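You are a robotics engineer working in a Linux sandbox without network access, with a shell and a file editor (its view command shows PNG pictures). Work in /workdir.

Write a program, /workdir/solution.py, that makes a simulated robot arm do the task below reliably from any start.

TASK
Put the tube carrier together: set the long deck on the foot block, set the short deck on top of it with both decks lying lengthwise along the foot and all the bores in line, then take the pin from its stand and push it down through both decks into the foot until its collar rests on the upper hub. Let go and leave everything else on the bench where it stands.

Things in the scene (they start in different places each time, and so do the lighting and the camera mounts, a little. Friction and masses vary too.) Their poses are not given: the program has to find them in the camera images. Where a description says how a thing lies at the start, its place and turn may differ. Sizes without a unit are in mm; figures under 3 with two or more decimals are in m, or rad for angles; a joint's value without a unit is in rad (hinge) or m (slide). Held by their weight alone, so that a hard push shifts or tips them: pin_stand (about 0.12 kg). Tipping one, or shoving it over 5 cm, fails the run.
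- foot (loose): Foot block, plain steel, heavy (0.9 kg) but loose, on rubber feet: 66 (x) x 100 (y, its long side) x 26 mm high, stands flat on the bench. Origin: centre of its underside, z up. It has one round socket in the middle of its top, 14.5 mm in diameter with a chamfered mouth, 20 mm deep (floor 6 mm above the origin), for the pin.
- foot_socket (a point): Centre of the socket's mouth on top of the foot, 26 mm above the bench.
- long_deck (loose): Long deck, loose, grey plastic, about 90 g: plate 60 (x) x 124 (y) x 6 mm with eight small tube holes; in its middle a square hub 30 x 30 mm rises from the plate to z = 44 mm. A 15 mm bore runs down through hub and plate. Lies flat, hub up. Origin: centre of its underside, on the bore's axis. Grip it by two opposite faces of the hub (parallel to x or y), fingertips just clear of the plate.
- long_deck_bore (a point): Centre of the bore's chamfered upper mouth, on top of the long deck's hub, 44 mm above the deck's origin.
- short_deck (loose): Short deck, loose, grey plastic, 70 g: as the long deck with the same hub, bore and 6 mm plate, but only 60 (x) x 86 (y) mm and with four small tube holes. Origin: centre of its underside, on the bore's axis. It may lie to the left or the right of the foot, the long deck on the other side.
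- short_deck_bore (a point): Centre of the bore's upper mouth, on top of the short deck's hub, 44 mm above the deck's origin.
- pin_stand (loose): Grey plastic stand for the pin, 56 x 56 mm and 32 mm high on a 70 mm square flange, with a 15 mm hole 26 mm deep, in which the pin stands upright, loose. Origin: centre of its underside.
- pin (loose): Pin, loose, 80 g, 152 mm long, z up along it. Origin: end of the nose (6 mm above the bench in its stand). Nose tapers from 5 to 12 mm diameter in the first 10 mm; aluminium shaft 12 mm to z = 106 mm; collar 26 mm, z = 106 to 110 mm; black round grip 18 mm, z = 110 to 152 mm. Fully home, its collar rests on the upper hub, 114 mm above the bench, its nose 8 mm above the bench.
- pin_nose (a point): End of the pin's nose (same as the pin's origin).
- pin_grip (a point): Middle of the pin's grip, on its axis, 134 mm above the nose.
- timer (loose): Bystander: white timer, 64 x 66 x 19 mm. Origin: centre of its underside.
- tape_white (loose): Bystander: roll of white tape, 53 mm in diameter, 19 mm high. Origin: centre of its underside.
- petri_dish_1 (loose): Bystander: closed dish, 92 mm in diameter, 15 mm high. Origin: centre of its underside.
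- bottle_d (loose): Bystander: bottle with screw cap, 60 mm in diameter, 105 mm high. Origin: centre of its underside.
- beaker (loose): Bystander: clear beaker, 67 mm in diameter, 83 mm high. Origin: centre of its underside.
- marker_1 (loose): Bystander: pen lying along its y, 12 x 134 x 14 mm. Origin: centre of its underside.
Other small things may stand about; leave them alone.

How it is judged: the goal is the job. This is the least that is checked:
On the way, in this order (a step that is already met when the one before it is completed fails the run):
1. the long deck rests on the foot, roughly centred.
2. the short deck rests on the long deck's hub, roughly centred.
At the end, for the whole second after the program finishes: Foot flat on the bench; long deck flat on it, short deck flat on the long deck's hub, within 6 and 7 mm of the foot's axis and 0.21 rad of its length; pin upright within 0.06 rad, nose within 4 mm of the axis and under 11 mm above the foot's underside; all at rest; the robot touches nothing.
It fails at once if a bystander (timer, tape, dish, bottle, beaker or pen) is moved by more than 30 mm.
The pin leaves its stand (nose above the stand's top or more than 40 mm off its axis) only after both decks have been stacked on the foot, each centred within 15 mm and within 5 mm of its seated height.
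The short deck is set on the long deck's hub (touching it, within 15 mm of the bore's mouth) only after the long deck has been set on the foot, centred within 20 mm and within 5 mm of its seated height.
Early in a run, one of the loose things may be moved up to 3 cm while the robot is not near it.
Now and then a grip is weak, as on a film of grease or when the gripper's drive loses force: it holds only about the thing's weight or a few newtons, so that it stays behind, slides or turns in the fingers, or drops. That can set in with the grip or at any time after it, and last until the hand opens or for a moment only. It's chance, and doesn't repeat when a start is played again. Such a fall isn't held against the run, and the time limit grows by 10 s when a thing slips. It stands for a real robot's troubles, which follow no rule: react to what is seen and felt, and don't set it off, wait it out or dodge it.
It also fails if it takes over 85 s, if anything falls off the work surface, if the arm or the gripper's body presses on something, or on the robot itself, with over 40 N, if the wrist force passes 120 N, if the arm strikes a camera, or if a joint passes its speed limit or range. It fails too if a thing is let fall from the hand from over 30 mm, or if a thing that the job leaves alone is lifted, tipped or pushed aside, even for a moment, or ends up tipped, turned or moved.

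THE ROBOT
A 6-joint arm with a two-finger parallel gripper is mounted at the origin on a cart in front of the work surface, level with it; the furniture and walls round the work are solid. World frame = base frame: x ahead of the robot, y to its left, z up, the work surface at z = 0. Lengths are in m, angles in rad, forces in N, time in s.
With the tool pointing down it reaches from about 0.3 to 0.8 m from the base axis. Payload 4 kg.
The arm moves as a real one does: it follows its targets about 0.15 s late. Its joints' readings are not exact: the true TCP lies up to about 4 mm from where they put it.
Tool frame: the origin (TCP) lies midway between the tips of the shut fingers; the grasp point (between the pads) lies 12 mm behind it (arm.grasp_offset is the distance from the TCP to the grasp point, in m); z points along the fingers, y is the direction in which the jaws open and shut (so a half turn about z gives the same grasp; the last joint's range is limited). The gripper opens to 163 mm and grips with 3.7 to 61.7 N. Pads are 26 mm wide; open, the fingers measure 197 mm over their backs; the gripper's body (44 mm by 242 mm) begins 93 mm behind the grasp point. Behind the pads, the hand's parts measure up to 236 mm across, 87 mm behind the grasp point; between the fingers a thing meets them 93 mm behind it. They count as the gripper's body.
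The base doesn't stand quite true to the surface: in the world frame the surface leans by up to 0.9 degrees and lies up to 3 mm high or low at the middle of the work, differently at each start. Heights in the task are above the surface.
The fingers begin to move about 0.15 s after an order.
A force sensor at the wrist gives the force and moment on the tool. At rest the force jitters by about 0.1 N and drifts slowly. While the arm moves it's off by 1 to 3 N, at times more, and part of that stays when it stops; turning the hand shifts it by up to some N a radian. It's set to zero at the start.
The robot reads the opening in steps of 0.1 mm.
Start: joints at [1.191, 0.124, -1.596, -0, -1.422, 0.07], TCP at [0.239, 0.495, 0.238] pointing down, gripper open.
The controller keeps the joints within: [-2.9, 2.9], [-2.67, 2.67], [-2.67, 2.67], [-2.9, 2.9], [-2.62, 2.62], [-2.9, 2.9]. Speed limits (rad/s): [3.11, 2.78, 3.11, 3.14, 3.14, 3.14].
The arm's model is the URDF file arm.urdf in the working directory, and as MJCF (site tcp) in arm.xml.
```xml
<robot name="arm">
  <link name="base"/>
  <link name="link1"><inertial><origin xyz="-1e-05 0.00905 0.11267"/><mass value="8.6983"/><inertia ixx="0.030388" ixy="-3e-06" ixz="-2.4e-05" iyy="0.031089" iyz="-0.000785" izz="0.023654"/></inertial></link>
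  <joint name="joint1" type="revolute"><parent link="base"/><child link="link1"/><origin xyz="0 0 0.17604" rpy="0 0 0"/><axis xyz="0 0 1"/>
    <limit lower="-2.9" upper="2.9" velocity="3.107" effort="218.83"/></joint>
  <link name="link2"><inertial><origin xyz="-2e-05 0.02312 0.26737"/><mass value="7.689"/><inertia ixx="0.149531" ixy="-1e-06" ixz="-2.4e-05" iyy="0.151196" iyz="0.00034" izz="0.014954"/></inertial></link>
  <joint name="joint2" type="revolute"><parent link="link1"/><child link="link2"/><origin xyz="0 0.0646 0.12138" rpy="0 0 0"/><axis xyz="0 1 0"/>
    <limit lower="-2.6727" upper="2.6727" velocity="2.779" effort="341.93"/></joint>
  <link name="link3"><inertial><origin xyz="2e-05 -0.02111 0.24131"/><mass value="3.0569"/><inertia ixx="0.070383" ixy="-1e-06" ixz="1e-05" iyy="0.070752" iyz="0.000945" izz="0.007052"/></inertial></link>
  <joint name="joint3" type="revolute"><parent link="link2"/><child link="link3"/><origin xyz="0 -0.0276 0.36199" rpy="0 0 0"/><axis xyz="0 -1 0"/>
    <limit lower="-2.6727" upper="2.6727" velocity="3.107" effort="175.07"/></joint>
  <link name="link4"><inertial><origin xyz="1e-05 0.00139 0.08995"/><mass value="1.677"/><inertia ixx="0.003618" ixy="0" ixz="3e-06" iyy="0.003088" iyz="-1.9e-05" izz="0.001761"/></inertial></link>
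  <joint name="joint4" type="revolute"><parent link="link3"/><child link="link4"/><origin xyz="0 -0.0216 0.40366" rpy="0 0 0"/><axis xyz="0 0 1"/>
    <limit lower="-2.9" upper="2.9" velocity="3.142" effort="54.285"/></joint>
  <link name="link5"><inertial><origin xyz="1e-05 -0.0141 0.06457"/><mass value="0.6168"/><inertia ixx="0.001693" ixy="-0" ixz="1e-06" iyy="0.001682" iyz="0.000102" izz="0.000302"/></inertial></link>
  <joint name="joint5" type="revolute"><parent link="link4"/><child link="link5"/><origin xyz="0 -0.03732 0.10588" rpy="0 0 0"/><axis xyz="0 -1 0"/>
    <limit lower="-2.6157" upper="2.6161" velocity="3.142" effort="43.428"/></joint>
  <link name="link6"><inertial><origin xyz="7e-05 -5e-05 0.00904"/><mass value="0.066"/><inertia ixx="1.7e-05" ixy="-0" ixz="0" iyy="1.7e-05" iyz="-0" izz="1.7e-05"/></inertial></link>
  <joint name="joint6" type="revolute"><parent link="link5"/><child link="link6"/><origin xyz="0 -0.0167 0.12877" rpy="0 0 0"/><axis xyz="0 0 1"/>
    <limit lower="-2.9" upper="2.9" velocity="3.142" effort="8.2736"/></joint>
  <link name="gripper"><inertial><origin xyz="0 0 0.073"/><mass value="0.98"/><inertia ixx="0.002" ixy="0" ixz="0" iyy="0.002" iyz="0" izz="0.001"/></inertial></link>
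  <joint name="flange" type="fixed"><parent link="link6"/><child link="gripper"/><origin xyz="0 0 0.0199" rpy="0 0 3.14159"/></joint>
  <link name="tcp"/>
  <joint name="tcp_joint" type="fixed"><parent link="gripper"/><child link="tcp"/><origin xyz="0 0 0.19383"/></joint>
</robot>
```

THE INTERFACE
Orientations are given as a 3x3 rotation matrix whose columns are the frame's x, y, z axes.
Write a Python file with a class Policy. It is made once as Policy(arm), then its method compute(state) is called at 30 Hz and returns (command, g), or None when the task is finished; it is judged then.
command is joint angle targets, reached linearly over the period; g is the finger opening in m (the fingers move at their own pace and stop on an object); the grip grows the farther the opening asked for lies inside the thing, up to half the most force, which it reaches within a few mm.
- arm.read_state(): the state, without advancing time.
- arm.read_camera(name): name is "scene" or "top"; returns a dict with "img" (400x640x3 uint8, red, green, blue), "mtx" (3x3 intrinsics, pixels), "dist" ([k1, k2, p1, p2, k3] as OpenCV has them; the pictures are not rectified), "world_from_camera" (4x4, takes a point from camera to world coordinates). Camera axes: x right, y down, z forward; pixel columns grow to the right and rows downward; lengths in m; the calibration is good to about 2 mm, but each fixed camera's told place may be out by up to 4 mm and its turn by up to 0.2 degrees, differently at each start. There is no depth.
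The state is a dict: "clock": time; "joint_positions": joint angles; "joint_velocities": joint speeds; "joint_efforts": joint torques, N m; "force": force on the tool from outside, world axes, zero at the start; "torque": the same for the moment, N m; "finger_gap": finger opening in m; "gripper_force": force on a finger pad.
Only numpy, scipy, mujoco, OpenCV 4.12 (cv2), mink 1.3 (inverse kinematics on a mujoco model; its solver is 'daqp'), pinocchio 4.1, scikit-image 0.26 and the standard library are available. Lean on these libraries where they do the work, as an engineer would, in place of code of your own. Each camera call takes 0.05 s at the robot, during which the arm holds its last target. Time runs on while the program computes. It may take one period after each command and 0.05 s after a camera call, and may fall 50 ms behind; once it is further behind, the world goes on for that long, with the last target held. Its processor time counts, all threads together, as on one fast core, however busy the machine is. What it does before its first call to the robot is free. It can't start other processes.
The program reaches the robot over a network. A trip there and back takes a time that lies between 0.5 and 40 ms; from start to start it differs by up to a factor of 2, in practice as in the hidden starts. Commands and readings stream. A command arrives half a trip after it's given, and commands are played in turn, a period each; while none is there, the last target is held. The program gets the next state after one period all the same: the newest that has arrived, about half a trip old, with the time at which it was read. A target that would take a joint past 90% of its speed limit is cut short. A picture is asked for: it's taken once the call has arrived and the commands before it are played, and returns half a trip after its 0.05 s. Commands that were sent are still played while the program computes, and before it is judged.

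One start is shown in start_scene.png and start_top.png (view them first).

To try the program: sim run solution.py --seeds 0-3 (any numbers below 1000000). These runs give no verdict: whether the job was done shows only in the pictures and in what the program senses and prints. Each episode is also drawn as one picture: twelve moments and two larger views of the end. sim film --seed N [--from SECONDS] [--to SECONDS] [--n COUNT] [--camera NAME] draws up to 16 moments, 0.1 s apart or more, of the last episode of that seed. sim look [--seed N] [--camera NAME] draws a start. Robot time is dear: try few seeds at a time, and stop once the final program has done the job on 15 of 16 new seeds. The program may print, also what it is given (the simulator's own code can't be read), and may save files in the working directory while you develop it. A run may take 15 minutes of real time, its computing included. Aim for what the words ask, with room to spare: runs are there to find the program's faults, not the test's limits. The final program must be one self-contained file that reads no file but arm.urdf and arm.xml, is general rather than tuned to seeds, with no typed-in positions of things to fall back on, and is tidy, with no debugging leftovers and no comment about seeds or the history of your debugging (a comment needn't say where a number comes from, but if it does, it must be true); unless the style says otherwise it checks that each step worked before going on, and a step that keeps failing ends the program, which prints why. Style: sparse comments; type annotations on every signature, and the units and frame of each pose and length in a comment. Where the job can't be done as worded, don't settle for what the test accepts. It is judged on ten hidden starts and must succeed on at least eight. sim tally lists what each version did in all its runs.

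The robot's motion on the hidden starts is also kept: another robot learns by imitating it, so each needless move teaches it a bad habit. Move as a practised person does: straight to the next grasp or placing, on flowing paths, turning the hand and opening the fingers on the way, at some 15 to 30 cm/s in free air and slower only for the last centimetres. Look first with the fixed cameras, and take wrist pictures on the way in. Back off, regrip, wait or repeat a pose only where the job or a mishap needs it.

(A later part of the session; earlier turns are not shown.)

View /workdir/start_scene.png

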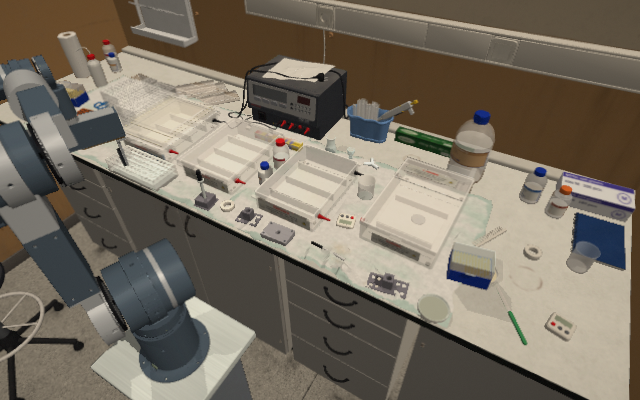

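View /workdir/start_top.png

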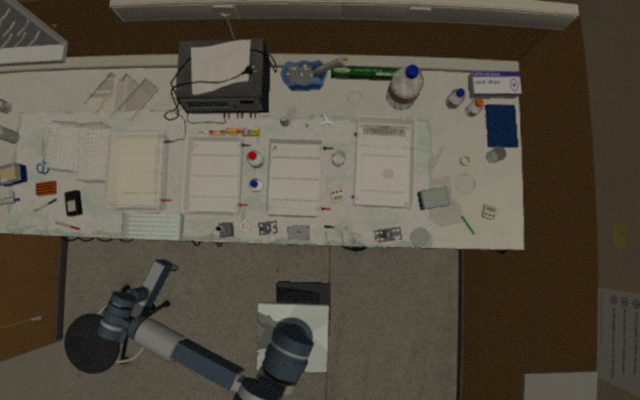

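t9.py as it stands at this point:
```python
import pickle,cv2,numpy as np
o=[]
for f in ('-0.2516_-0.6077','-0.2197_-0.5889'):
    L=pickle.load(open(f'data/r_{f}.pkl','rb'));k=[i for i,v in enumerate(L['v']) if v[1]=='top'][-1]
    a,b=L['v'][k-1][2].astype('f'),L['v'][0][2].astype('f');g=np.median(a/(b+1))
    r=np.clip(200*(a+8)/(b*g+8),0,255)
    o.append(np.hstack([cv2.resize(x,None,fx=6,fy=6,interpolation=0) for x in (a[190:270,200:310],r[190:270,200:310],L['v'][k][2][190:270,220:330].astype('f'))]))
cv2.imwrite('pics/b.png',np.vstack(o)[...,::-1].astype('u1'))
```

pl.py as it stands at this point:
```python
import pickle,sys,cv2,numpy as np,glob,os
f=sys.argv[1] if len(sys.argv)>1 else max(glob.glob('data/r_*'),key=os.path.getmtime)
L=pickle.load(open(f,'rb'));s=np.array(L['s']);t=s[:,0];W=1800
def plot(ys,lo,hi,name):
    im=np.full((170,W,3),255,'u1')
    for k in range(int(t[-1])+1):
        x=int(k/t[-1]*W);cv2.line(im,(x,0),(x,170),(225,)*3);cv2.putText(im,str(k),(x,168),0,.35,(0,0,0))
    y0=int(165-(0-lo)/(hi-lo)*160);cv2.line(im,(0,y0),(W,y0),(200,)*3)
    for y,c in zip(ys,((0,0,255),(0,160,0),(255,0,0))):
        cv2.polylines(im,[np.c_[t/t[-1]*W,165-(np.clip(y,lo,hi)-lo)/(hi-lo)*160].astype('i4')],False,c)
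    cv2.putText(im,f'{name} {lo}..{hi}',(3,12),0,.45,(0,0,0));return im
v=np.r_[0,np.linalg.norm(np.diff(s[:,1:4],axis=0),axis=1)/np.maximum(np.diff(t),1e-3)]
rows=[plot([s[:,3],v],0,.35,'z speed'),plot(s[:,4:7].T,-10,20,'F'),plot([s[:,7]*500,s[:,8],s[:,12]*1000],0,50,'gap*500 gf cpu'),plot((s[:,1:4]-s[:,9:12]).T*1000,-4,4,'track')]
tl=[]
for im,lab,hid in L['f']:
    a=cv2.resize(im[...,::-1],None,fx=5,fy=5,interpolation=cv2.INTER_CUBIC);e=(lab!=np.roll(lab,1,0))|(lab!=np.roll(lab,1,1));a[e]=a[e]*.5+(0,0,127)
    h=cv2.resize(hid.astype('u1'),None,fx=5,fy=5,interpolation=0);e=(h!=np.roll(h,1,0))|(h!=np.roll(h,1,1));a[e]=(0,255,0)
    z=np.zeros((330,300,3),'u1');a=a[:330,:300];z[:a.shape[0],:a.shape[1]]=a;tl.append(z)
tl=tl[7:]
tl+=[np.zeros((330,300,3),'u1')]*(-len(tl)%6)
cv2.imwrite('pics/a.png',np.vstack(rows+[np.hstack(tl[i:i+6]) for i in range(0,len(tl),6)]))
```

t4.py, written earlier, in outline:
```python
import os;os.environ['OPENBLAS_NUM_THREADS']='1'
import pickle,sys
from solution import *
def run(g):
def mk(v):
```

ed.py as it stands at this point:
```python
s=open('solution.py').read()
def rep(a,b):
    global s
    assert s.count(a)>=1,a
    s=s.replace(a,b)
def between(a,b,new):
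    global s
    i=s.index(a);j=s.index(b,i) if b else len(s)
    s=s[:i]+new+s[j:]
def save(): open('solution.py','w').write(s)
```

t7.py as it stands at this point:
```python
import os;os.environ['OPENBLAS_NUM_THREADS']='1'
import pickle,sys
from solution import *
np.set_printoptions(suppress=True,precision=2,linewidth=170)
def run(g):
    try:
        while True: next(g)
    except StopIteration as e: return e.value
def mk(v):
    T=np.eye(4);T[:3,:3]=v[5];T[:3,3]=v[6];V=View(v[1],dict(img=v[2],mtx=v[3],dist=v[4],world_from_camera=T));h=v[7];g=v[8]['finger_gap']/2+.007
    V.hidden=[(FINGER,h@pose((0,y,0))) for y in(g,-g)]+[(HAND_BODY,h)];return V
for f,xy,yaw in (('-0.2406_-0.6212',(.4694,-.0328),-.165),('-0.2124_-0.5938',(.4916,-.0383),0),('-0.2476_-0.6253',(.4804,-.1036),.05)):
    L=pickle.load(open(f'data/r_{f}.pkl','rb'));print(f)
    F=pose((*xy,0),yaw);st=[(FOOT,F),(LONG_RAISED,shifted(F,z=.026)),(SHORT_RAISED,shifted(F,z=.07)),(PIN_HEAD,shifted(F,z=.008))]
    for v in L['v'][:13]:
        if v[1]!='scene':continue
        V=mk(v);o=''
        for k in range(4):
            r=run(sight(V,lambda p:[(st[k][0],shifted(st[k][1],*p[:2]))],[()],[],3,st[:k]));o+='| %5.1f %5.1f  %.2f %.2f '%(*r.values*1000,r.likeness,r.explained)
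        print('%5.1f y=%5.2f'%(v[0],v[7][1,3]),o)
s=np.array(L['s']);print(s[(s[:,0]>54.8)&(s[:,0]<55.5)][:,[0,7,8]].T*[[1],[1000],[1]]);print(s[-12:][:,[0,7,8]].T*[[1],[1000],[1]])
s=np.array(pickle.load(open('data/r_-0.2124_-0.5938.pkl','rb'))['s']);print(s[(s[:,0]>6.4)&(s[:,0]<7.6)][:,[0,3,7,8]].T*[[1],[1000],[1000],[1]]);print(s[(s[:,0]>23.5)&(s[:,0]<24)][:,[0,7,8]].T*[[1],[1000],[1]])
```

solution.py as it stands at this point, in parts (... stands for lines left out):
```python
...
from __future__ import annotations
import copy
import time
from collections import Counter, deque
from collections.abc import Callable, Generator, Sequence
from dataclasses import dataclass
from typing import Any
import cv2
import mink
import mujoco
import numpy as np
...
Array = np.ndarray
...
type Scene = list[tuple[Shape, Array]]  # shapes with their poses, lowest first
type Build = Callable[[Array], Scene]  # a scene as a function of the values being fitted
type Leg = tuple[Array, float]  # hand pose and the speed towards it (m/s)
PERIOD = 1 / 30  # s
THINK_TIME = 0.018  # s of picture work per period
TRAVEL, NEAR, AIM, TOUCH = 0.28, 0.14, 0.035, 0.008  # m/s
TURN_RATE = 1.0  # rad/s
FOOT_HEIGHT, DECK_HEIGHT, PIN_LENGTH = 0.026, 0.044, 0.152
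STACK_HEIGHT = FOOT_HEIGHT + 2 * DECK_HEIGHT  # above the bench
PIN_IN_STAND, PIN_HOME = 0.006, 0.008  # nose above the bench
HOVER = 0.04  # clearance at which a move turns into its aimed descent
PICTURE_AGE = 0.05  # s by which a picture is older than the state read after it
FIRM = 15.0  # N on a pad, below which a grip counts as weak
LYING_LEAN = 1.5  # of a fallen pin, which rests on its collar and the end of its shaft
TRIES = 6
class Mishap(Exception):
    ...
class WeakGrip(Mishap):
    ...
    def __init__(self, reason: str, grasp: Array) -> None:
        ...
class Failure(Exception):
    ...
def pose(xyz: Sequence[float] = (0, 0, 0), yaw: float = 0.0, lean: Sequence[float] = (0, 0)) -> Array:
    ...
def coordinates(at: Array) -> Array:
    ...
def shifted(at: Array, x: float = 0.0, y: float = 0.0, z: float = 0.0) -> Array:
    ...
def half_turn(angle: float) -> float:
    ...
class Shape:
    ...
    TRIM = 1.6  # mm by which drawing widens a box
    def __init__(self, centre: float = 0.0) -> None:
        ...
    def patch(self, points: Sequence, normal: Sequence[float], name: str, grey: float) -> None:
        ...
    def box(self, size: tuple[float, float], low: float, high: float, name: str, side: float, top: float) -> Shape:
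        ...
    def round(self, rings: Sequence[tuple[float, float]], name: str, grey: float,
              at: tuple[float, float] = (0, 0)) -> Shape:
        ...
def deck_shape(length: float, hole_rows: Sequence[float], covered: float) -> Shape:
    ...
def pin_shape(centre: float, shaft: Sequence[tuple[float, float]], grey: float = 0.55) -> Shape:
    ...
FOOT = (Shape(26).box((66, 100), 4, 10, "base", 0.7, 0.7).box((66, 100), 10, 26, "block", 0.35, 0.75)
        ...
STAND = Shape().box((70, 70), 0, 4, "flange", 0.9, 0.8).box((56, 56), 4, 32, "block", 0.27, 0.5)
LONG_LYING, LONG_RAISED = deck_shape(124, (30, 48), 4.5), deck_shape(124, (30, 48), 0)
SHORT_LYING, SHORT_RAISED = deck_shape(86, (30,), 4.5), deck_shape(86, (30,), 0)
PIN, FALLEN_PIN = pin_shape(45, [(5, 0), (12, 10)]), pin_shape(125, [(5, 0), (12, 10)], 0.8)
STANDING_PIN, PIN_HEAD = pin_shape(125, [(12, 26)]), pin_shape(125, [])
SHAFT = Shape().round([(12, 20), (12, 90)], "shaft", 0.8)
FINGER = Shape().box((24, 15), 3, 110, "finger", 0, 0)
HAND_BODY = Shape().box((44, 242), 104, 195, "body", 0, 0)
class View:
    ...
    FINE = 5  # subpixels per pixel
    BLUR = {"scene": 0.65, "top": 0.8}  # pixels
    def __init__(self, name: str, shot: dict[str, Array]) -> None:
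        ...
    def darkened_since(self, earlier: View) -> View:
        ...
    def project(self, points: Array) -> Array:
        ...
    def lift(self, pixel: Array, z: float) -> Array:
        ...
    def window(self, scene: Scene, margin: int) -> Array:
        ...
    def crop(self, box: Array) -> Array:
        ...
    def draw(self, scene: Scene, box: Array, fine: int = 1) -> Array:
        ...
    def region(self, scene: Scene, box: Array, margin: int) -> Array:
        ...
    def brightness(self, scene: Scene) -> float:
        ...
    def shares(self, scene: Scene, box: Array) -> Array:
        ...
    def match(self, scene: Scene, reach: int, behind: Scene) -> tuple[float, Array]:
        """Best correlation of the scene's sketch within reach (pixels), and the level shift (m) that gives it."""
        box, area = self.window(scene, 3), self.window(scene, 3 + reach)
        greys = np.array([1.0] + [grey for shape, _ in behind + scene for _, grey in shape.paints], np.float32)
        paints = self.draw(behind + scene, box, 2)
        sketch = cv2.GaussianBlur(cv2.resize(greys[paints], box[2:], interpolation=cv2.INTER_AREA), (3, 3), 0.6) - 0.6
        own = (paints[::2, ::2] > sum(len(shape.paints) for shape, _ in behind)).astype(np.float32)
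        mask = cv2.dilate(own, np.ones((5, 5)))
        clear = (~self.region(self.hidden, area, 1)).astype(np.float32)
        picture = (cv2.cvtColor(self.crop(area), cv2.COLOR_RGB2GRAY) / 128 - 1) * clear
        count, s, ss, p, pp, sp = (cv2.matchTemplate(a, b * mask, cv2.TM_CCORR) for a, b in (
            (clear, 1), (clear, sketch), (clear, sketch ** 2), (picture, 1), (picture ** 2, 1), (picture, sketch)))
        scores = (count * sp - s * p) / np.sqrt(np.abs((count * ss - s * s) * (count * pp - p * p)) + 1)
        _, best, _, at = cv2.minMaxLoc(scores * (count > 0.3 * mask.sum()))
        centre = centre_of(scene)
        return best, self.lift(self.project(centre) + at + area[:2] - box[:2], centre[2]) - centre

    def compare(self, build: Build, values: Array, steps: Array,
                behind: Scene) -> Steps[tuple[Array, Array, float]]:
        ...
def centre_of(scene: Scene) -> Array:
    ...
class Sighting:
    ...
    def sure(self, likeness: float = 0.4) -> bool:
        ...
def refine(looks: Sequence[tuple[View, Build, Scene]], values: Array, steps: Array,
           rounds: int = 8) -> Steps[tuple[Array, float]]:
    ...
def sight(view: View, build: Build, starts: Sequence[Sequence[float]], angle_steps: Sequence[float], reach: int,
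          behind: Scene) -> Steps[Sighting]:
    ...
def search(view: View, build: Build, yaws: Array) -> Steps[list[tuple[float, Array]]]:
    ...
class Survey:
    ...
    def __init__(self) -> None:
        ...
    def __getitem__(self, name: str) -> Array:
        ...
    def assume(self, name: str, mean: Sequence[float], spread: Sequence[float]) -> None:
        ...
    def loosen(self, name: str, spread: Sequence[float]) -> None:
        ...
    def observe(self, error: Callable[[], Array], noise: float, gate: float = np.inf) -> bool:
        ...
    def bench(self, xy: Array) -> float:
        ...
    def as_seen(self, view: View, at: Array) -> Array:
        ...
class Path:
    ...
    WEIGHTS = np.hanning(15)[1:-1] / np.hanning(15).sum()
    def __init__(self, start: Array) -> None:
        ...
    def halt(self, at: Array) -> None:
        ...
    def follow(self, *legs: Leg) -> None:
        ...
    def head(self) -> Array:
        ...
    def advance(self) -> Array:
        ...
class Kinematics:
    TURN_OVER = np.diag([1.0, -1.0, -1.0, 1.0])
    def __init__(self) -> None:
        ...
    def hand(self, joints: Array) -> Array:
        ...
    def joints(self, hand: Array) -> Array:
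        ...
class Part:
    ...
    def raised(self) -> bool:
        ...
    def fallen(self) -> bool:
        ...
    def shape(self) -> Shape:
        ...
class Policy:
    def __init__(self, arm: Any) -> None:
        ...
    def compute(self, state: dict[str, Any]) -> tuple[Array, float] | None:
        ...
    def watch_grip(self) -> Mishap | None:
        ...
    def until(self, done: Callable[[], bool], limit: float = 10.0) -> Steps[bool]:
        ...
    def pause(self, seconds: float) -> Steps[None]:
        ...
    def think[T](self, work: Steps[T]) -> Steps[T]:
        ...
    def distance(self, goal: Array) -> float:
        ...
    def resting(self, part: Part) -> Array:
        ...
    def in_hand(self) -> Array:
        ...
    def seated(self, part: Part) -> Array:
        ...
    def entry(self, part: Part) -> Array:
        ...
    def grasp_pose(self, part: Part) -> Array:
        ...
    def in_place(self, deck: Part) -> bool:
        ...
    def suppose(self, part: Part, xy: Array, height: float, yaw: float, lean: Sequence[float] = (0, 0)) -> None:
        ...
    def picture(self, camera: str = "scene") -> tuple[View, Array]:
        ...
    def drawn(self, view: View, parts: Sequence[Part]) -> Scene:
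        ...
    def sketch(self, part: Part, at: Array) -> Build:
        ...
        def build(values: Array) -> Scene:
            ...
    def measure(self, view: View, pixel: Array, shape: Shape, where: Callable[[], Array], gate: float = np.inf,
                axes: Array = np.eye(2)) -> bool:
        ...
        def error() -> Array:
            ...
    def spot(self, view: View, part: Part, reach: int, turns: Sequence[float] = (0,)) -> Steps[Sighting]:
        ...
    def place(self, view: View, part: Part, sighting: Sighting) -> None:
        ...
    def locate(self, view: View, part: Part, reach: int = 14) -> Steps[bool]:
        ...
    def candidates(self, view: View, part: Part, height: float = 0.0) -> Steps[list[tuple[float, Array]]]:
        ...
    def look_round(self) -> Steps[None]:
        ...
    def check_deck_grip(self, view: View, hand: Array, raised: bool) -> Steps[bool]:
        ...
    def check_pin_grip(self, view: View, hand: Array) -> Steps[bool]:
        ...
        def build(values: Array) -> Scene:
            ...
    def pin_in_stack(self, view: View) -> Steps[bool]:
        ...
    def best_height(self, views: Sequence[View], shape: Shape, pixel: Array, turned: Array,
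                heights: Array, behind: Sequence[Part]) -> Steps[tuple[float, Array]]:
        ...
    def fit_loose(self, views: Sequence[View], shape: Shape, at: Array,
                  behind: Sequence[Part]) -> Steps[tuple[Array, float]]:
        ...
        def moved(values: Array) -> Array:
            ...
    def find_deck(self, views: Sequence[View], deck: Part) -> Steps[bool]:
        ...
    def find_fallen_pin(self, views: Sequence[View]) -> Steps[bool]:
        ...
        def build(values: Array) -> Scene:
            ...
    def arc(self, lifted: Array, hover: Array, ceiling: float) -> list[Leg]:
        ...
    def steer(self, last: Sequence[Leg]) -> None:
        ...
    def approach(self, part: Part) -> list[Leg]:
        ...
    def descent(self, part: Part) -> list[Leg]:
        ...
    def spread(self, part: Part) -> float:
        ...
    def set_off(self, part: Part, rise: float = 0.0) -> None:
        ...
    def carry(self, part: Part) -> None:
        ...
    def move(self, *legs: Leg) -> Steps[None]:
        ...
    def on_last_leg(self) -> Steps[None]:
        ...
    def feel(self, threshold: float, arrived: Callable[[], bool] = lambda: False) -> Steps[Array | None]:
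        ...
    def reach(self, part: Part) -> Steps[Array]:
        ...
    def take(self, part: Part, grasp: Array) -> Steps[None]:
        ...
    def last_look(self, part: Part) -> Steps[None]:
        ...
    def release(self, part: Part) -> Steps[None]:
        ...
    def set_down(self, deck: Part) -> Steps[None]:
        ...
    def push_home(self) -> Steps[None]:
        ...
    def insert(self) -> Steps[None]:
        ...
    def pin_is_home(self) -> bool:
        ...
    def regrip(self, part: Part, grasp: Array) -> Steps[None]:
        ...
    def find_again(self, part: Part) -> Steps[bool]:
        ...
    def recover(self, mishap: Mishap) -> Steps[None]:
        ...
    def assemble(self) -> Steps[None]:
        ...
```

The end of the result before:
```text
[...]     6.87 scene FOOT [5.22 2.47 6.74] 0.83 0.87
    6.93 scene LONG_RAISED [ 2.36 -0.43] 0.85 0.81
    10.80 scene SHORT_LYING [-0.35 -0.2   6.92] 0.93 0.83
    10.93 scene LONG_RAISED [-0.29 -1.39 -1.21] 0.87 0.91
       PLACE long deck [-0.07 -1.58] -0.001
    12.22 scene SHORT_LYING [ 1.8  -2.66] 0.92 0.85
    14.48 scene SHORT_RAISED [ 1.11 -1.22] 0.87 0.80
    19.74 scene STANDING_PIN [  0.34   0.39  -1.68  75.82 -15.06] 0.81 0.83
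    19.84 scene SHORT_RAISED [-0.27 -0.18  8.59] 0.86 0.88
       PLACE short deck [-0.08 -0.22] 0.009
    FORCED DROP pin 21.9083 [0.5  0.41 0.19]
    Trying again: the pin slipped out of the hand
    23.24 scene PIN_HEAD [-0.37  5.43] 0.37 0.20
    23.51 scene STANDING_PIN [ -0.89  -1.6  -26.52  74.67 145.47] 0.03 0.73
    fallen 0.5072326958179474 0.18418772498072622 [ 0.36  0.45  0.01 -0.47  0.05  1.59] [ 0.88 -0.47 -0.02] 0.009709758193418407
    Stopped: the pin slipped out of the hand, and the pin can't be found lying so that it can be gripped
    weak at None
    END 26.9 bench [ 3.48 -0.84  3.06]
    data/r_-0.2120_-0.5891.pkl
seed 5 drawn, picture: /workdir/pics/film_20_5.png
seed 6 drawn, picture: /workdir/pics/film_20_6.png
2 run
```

```bash
cd /workdir; cat > t9.py <<'E'
import pickle,cv2,numpy as np,sys
o=[]
for f in sys.argv[1:]:
    L=pickle.load(open(f'data/r_{f}.pkl','rb'))
    for k in [i for i,v in enumerate(L['v']) if v[1]=='top'][1:]:
        o.append(np.hstack([cv2.resize(x,None,fx=5,fy=5,interpolation=0) for x in (L['v'][k-1][2][160:250,150:300],L['v'][k][2][180:270,170:320])]))
cv2.imwrite('pics/b.png',np.vstack(o)[...,::-1])
E
python t9.py -0.2346_-0.5995 -0.2120_-0.5891; python pl.py data/r_-0.2346_-0.5995.pkl; sim film --seed 5 --from 27.5 --to 31 --n 12
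```

View /workdir/pics/b.png

View /workdir/pics/a.png

```text
picture: /workdir/pics/part_0_5.png
```

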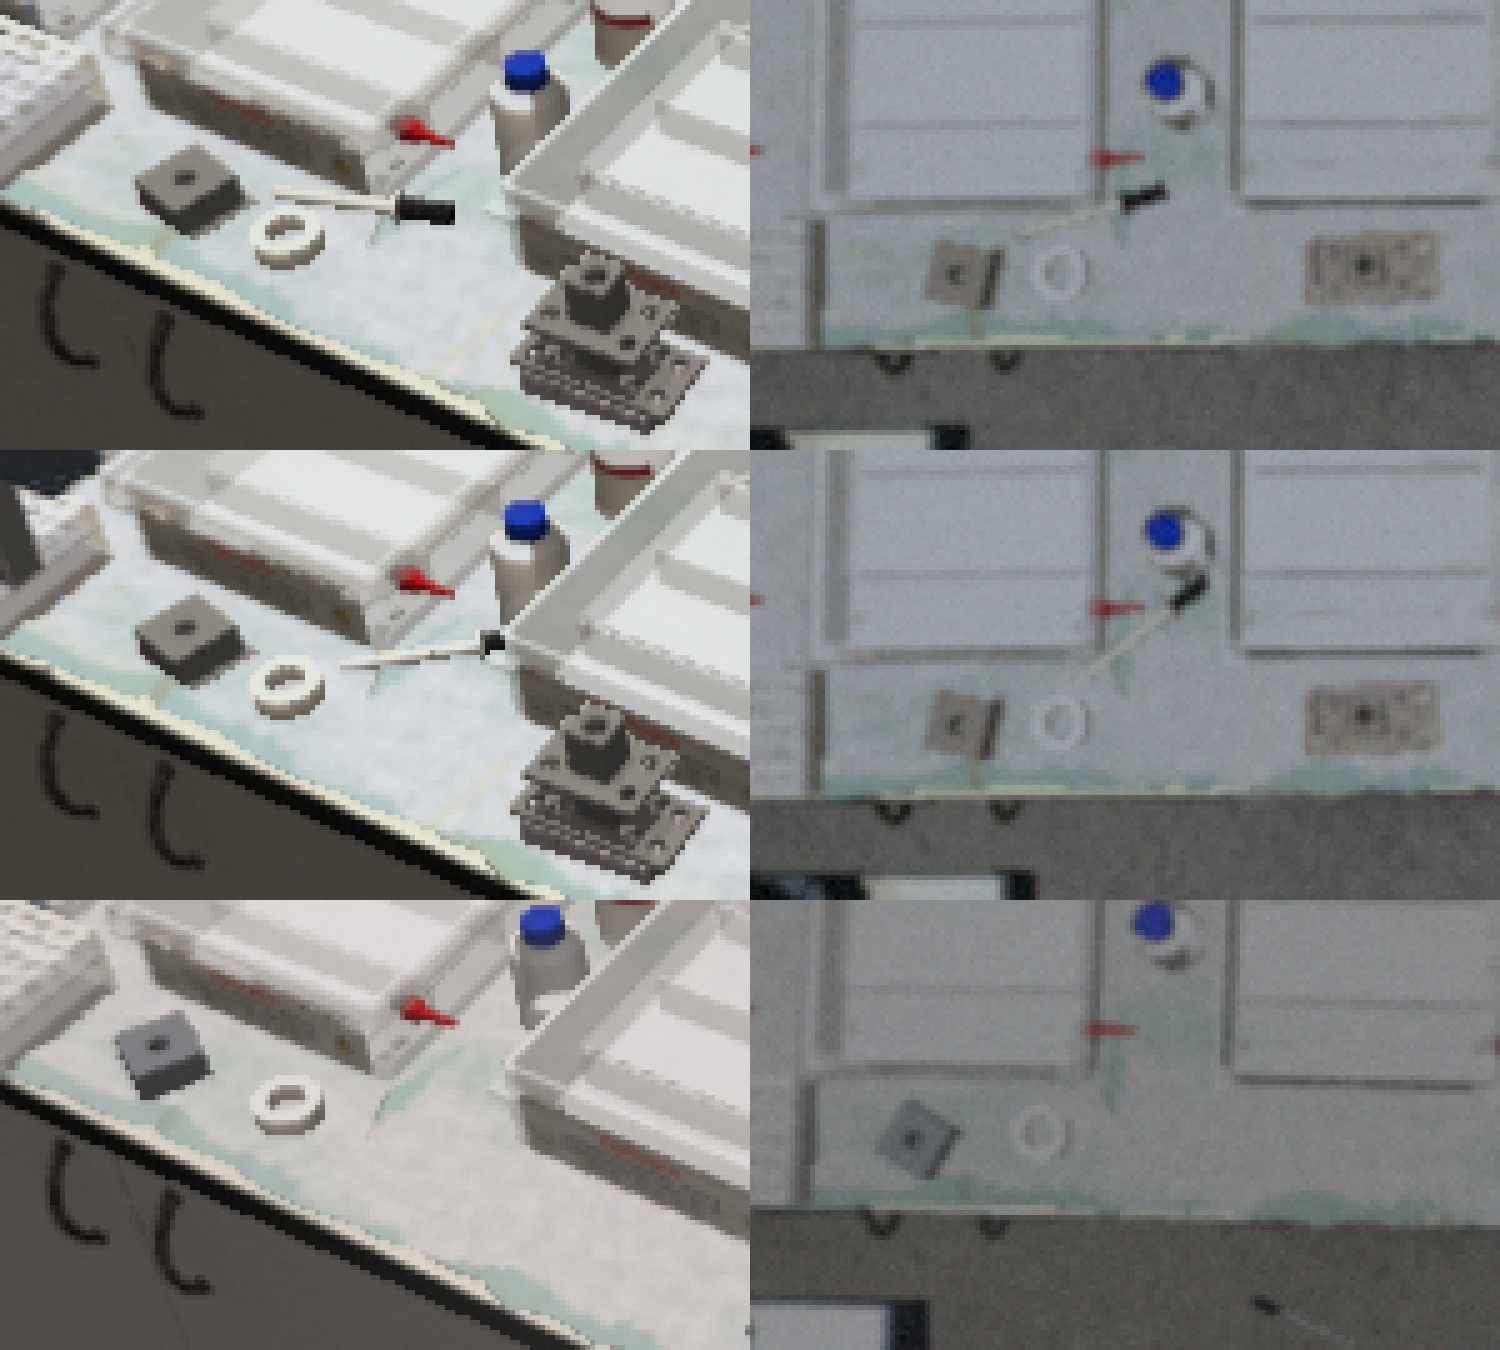

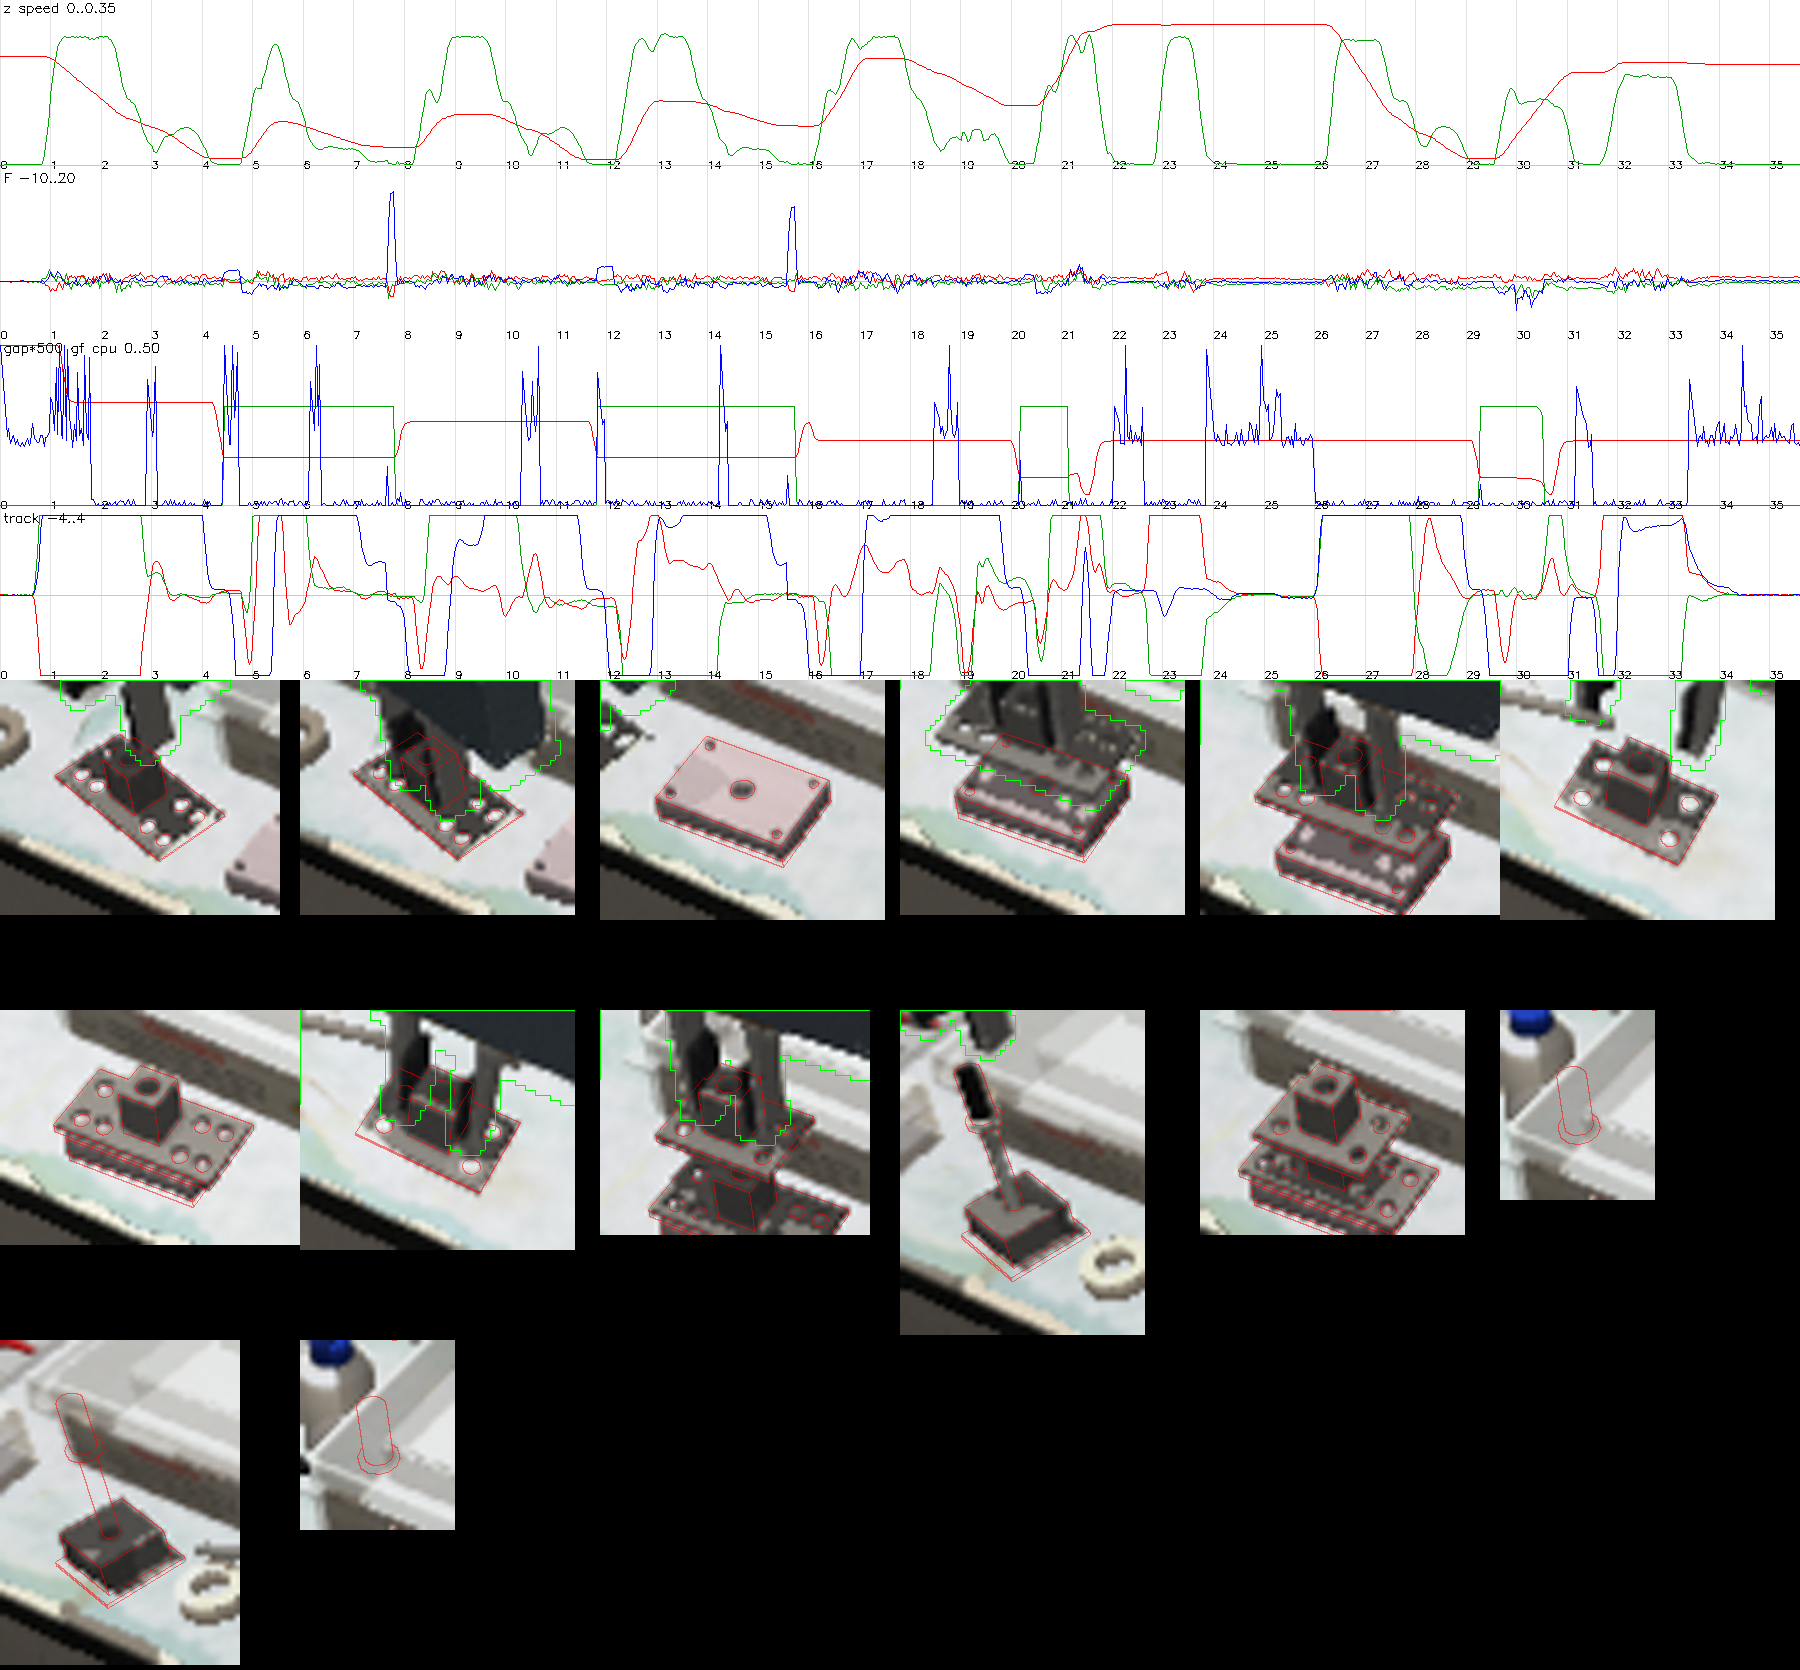

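```bash
cd /workdir; cat > t11.py <<'E'
from t4 import *
import glob
for f in sorted(glob.glob('data/r_*')):
    L=pickle.load(open(f,'rb'));V=L['v']
    if len(V)<10: continue
    P=Policy(None);P.began=1e9;P.picture=lambda c='scene':(mk(V[c=='top']),None);P.path=Path(pose((.24,.5,.24)));run(P.look_round());run(P.locate(mk(V[3]),P.foot))
    print(f)
    def view(v):
        W=mk(v);h=P.survey.as_seen(W,v[7]);g=v[8]['finger_gap']/2+.007;W.hidden=[(FINGER,h@pose((0,y,0))) for y in(g,-g)]+[(HAND_BODY,h)];return W
    P.stack=P.order[:3]
    for v in V[3:]:
        if v[1]!='scene' or v[9] is not None or v[8]['finger_gap']<.035: continue
        o=''
        for d in (P.long,P.short):
            P.suppose(d,P.survey['foot'],d.seat,P.foot.yaw);r=run(P.spot(view(v),d,3,(0,-.25,.25)));o+='| %5.1f %5.1f %4.0f  %.2f %.2f '%(*r.values*1000,r.likeness,r.explained)
        import solution;S=solution.sight;R=[]
        def s2(*a):
            r=yield from S(*a);R.append(r);return r
        solution.sight=s2;ok=run(P.pin_in_stack(view(v)));solution.sight=S
        print('  %5.1f y=%5.2f'%(v[0],v[7][1,3]),o,'| %.2f %.2f'%(R[0].likeness,R[0].explained),ok and round(P.pin.height*1000,1))
E
python t11.py > A.txt; cp solution.py keep.py
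python - <<'E'
from ed import *
rep("mask = cv2.dilate(own, np.ones((5, 5)))","mask = np.maximum(own, cv2.dilate(own, np.ones((5, 5))) * (paints[::2, ::2] == 0))  # what's behind may be shaded")
save()
E
python t11.py > B.txt; paste A.txt <(cut -c17- B.txt)
```

```text
data/r_-0.2120_-0.5891.pkl	0.5891.pkl
   10.7 y=-0.48 |  -0.1  -1.6   -2  0.88 0.91 | -29.9 -11.8  358  0.73 0.76  | 0.36 0.10 False	|  -0.1  -1.6   -2  0.88 0.91 | -29.9 -11.8  358  0.75 0.76  | 0.36 0.10 False
   19.4 y= 0.41 |  -1.9  -0.7  -14  0.58 0.74 |   0.1  -0.1    7  0.85 0.88  | 0.37 0.21 False	|  -1.9  -0.7  -14  0.60 0.74 |   0.1  -0.1    7  0.89 0.88  | 0.37 0.21 False
   23.0 y= 0.25 |  -1.8  -0.6  -14  0.59 0.74 |   0.1   0.0    8  0.85 0.88  | 0.37 0.20 False	|  -1.8  -0.6  -14  0.60 0.74 |   0.1   0.0    8  0.89 0.88  | 0.37 0.20 False
   24.8 y= 0.40 |  -2.0  -0.7  -20  0.58 0.74 |   0.1   0.0    8  0.85 0.88  | 0.37 0.20 False	|  -2.0  -0.7  -20  0.59 0.74 |   0.1   0.0    8  0.89 0.88  | 0.37 0.20 False
data/r_-0.2124_-0.5938.pkl	0.5938.pkl
   13.0 y= 0.09 |  -0.2   0.8   -2  0.82 0.85 |  11.5  -4.9  356  0.50 0.57  | 0.42 0.56 False	|  -0.2   0.8   -2  0.81 0.85 |  11.5  -4.9  356  0.47 0.57  | 0.59 0.56 False
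   20.7 y= 0.38 |  -1.1   1.3  -10  0.64 0.76 |   0.2  -0.2   10  0.59 0.81  | 0.47 0.75 False	|  -1.0   1.5  -13  0.64 0.76 |   0.2  -0.2   10  0.59 0.81  | 0.45 0.75 False
   30.6 y=-0.04 |  -1.0   1.8  -16  0.67 0.80 |   9.0   6.3  257  0.55 0.67  | 0.83 0.79 8.0	|  -1.7   2.1  -11  0.69 0.80 |   9.0   6.3  257  0.53 0.67  | 0.83 0.79 8.0
data/r_-0.2197_-0.5889.pkl	0.5889.pkl
    8.6 y=-0.12 |   1.0 -20.0  301  0.57 0.76 |  15.6  -2.3   51  0.27 0.13  | 0.00 0.52 False	|   1.0 -20.0  301  0.57 0.76 |  15.6  -2.3   51  0.26 0.13  | 0.00 0.54 False
   10.5 y= 0.03 |   3.2 -28.0  237  0.36 0.53 |  12.9  -6.2  -14  0.22 0.20  | 0.24 0.43 False	|   3.2 -28.0  237  0.32 0.53 |  12.9  -6.2  -14  0.26 0.20  | 0.40 0.32 False
   14.3 y=-0.14 |   2.5 -22.4  261  0.55 0.80 | -18.7 -23.2  537  0.14 0.59  | 0.00 0.46 False	|   2.5 -22.4  261  0.55 0.80 | -18.7 -23.2  537  0.15 0.59  | 0.00 0.34 False
   20.5 y= 0.21 |  -0.3   0.3    7  0.90 0.89 |  19.3  -3.8  131  0.57 0.53  | 0.42 0.48 False	|  -0.3   0.3    7  0.90 0.89 |  19.3  -3.8  131  0.53 0.53  | 0.46 0.51 False
   27.7 y= 0.43 |  -0.3  -0.2    3  0.64 0.79 |   2.0  -2.7    5  0.66 0.82  | 0.47 0.60 False	|  -0.3  -0.2    3  0.63 0.79 |   2.0  -2.7    5  0.66 0.82  | 0.46 0.60 False
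   32.0 y= 0.15 |  -0.4  -0.4    2  0.63 0.78 |   1.9  -3.0    9  0.66 0.80  | 0.46 0.60 False	|  -0.4  -0.4    2  0.62 0.78 |   1.9  -3.0    9  0.66 0.80  | 0.45 0.60 False
   33.8 y= 0.30 |  -0.4  -0.3    2  0.63 0.78 |   2.0  -2.9   10  0.66 0.80  | 0.47 0.60 False	|  -0.4  -0.3    2  0.63 0.78 |   2.0  -2.9   10  0.66 0.80  | 0.46 0.60 False
   38.2 y=-0.00 |  -0.3   1.1   12  0.65 0.86 |   3.1  -2.2   -3  0.75 0.84  | 0.39 0.56 False	|  -0.3   1.1   12  0.66 0.86 |   4.4  -2.3   -0  0.75 0.84  | 0.39 0.56 False
   52.1 y=-0.09 |  -0.3   0.4    7  0.60 0.78 |   1.3   3.5   -3  0.58 0.76  | 0.76 0.72 8.7	|  -0.3   0.4    7  0.59 0.78 |   5.1   4.4  299  0.53 0.65  | 0.76 0.72 8.7
data/r_-0.2346_-0.5995.pkl	0.5995.pkl
   10.3 y=-0.35 |  -0.6  -1.3    1  0.80 0.84 |  18.8  -6.0   -4  0.49 0.46  | 0.09 0.51 False	|  -0.6  -1.3    1  0.78 0.84 |  18.8  -6.0   -4  0.46 0.46  | 0.09 0.51 False
   18.5 y= 0.38 |  -1.9  -1.9   -2  0.59 0.70 |  -0.5  -0.6   -1  0.43 0.76  | 0.10 0.51 False	|  -1.9  -1.9   -2  0.57 0.70 |  -0.5  -0.6   -1  0.41 0.76  | 0.10 0.51 False
   22.0 y= 0.23 |  -1.9  -1.7   -1  0.59 0.70 |  -0.4  -0.5   -4  0.43 0.76  | 0.09 0.51 False	|  -1.9  -1.7   -1  0.57 0.70 |  -0.4  -0.5   -4  0.41 0.76  | 0.09 0.51 False
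   23.9 y= 0.38 |  -1.9  -1.9   -2  0.59 0.70 |  -0.5  -0.6   -0  0.43 0.76  | 0.09 0.51 False	|  -1.9  -1.9   -2  0.57 0.70 |  -0.5  -0.6   -0  0.41 0.76  | 0.09 0.51 False
   31.2 y= 0.21 |  -2.0  -1.5   -1  0.58 0.70 |  -0.3  -0.4  -13  0.44 0.76  | 0.09 0.51 False	|  -2.0  -1.5   -1  0.57 0.70 |  -0.3  -0.4  -13  0.42 0.76  | 0.09 0.51 False
   33.4 y= 0.36 |  -1.8  -1.8   -2  0.59 0.70 |  -0.5  -0.6   -2  0.43 0.76  | 0.09 0.52 False	|  -1.8  -1.8   -2  0.57 0.70 |  -0.5  -0.6   -2  0.41 0.76  | 0.09 0.52 False
data/r_-0.2406_-0.6212.pkl	0.6212.pkl
   10.3 y=-0.39 |   0.3  -0.2   -9  0.93 0.92 | -22.4 -11.2 -317  0.69 0.72  | 0.28 0.40 False	|   0.3  -0.2   -9  0.93 0.92 | -22.4 -11.2 -317  0.70 0.72  | 0.30 0.34 False
   18.9 y= 0.43 |   0.2  -1.0  -10  0.59 0.77 |   0.1   0.4  -11  0.65 0.81  | 0.48 0.76 False	|   0.2  -1.0  -10  0.60 0.77 |   0.1   0.4  -13  0.66 0.81  | 0.42 0.76 False
   29.3 y=-0.04 |   0.4  -0.3  -13  0.64 0.88 |  -0.4   0.4  -26  0.66 0.84  | 0.70 0.85 9.1	|   0.4  -0.3  -13  0.66 0.88 |  -0.4   0.4  -26  0.66 0.84  | 0.69 0.85 9.1
data/r_-0.2476_-0.6253.pkl	0.6253.pkl
   11.7 y= 0.12 |   6.5   1.8  -23  0.79 0.93 | -19.7  -8.5 -107  0.62 0.86  | 0.46 0.56 False	|   6.5   1.8  -23  0.80 0.93 | -19.7  -8.5 -107  0.67 0.86  | 0.52 0.50 False
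   19.7 y= 0.37 |   6.5  -0.6  -25  0.57 0.78 |   4.9   0.0  -16  0.57 0.72  | 0.48 0.73 False	|   6.5  -0.6  -25  0.58 0.78 |  -2.2  -1.9 -222  0.57 0.61  | 0.45 0.73 False
   35.6 y=-0.05 |   9.5   2.7   15  0.53 0.77 |  10.4   2.2   81  0.53 0.61  | 0.77 0.73 29.0	|   9.5   2.5   15  0.54 0.77 |  10.0   1.6   91  0.52 0.62  | 0.78 0.73 29.0
   36.5 y=-0.05 |   9.6   2.6   15  0.54 0.77 |   9.9   2.3   57  0.53 0.63  | 0.78 0.74 29.0	|   9.7   2.7   15  0.55 0.77 |  10.0   2.6   81  0.50 0.62  | 0.79 0.74 29.0
   37.2 y=-0.06 |   9.9   2.8   16  0.55 0.77 |  10.0   2.4   84  0.52 0.62  | 0.77 0.74 29.0	|   9.6   2.5   16  0.54 0.77 |  10.3   2.4   89  0.51 0.62  | 0.78 0.74 29.0
   51.5 y=-0.05 |  10.4   3.2   34  0.53 0.76 |  11.0   3.0  137  0.50 0.61  | 0.76 0.75 28.9	|  10.4   3.5   34  0.52 0.75 |  11.1   3.1  158  0.49 0.61  | 0.77 0.75 28.9
   52.4 y=-0.05 |  10.4   3.1   33  0.54 0.76 |  11.0   3.8  133  0.47 0.61  | 0.78 0.75 28.5	|  10.3   3.0   32  0.54 0.75 |  10.9   3.7  124  0.46 0.62  | 0.79 0.75 28.5
   53.2 y=-0.06 |  10.5   3.2   29  0.54 0.76 |  10.9   3.5  134  0.47 0.61  | 0.77 0.76 28.4	|  10.4   3.2   34  0.53 0.75 |  11.4   3.8  149  0.45 0.61  | 0.78 0.76 28.4
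   69.6 y=-0.05 |   8.8   2.6   24  0.52 0.76 |   9.9   2.5  151  0.51 0.62  | 0.73 0.71 28.6	|   8.8   2.8   22  0.52 0.76 |   9.7   2.4  144  0.50 0.62  | 0.73 0.71 28.6
   70.5 y=-0.05 |   8.8   2.7   23  0.52 0.76 |   9.2   2.5  124  0.53 0.65  | 0.73 0.72 28.6	|   9.1   2.9   23  0.53 0.76 |   9.2   2.5  124  0.52 0.65  | 0.74 0.72 28.6
   71.2 y=-0.06 |   8.8   2.6   22  0.52 0.76 |   9.4   2.7  140  0.51 0.64  | 0.71 0.72 28.6	|   8.9   2.8   22  0.52 0.76 |  10.0   2.8  161  0.49 0.63  | 0.72 0.72 28.6
data/r_-0.2516_-0.6077.pkl	0.6077.pkl
    8.6 y=-0.16 |   9.2 -16.3  253  0.51 0.73 | -23.2 -14.9  511  0.17 0.48  | 0.24 0.62 False	|   9.2 -16.3  253  0.52 0.73 | -14.8 -19.8 -159  0.28 0.44  | 0.00 0.65 False
   10.5 y=-0.01 |   5.4 -22.9  375  0.44 0.58 | -19.8 -15.6  410  0.24 0.32  | 0.37 0.54 False	|   5.4 -22.9  375  0.42 0.58 | -19.8 -15.6  410  0.29 0.32  | 0.50 0.50 False
   14.5 y=-0.21 |   6.0 -21.0  431  0.37 0.48 | -18.5 -15.5  440  0.10 0.15  | 0.00 0.55 False	|   5.5 -20.4  416  0.33 0.48 | -18.5 -15.5  440  0.13 0.15  | 0.00 0.55 False
   20.3 y= 0.06 |   0.6  -0.3   -0  0.85 0.89 |   8.3   0.9  277  0.36 0.29  | 0.42 0.39 False	|   0.6  -0.3   -0  0.84 0.89 | -21.1  -8.1  387  0.57 0.61  | 0.51 0.39 False
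   24.9 y=-0.13 |   1.7  -0.1   20  0.48 0.71 |   3.4  -8.5    5  0.76 0.80  | 0.64 0.76 False	|   1.7  -0.1   20  0.48 0.71 |   3.4  -8.5    5  0.77 0.80  | 0.66 0.75 False
   26.6 y= 0.02 |   0.7  -1.0   13  0.54 0.68 |   5.1  -7.8  -64  0.78 0.86  | 0.42 0.56 False	|   0.7  -1.0   13  0.53 0.68 |   5.1  -7.9  -65  0.79 0.85  | 0.45 0.56 False
   30.7 y=-0.14 |   1.5   0.1   29  0.48 0.71 |   5.0  -8.3  -38  0.75 0.78  | 0.11 0.74 False	|   1.5   0.1   29  0.47 0.71 |   5.1  -8.2  -47  0.76 0.78  | 0.46 0.64 False
   37.9 y= 0.44 |   0.9  -0.7   11  0.57 0.71 |   0.4  -0.9   20  0.75 0.87  | 0.44 0.78 False	|   0.9  -0.7   11  0.57 0.71 |   0.4  -0.9   20  0.76 0.87  | 0.42 0.78 False
   42.5 y= 0.10 |   0.9  -0.5   11  0.58 0.71 |   0.5  -1.0   18  0.76 0.87  | 0.44 0.78 False	|   0.9  -0.5   11  0.57 0.71 |   0.5  -1.0   18  0.77 0.87  | 0.43 0.78 False
   44.2 y= 0.25 |   0.9  -0.5   11  0.57 0.71 |   0.5  -0.9   18  0.75 0.87  | 0.44 0.78 False	|   0.9  -0.5   11  0.57 0.71 |   0.5  -0.9   18  0.76 0.87  | 0.42 0.78 False
```

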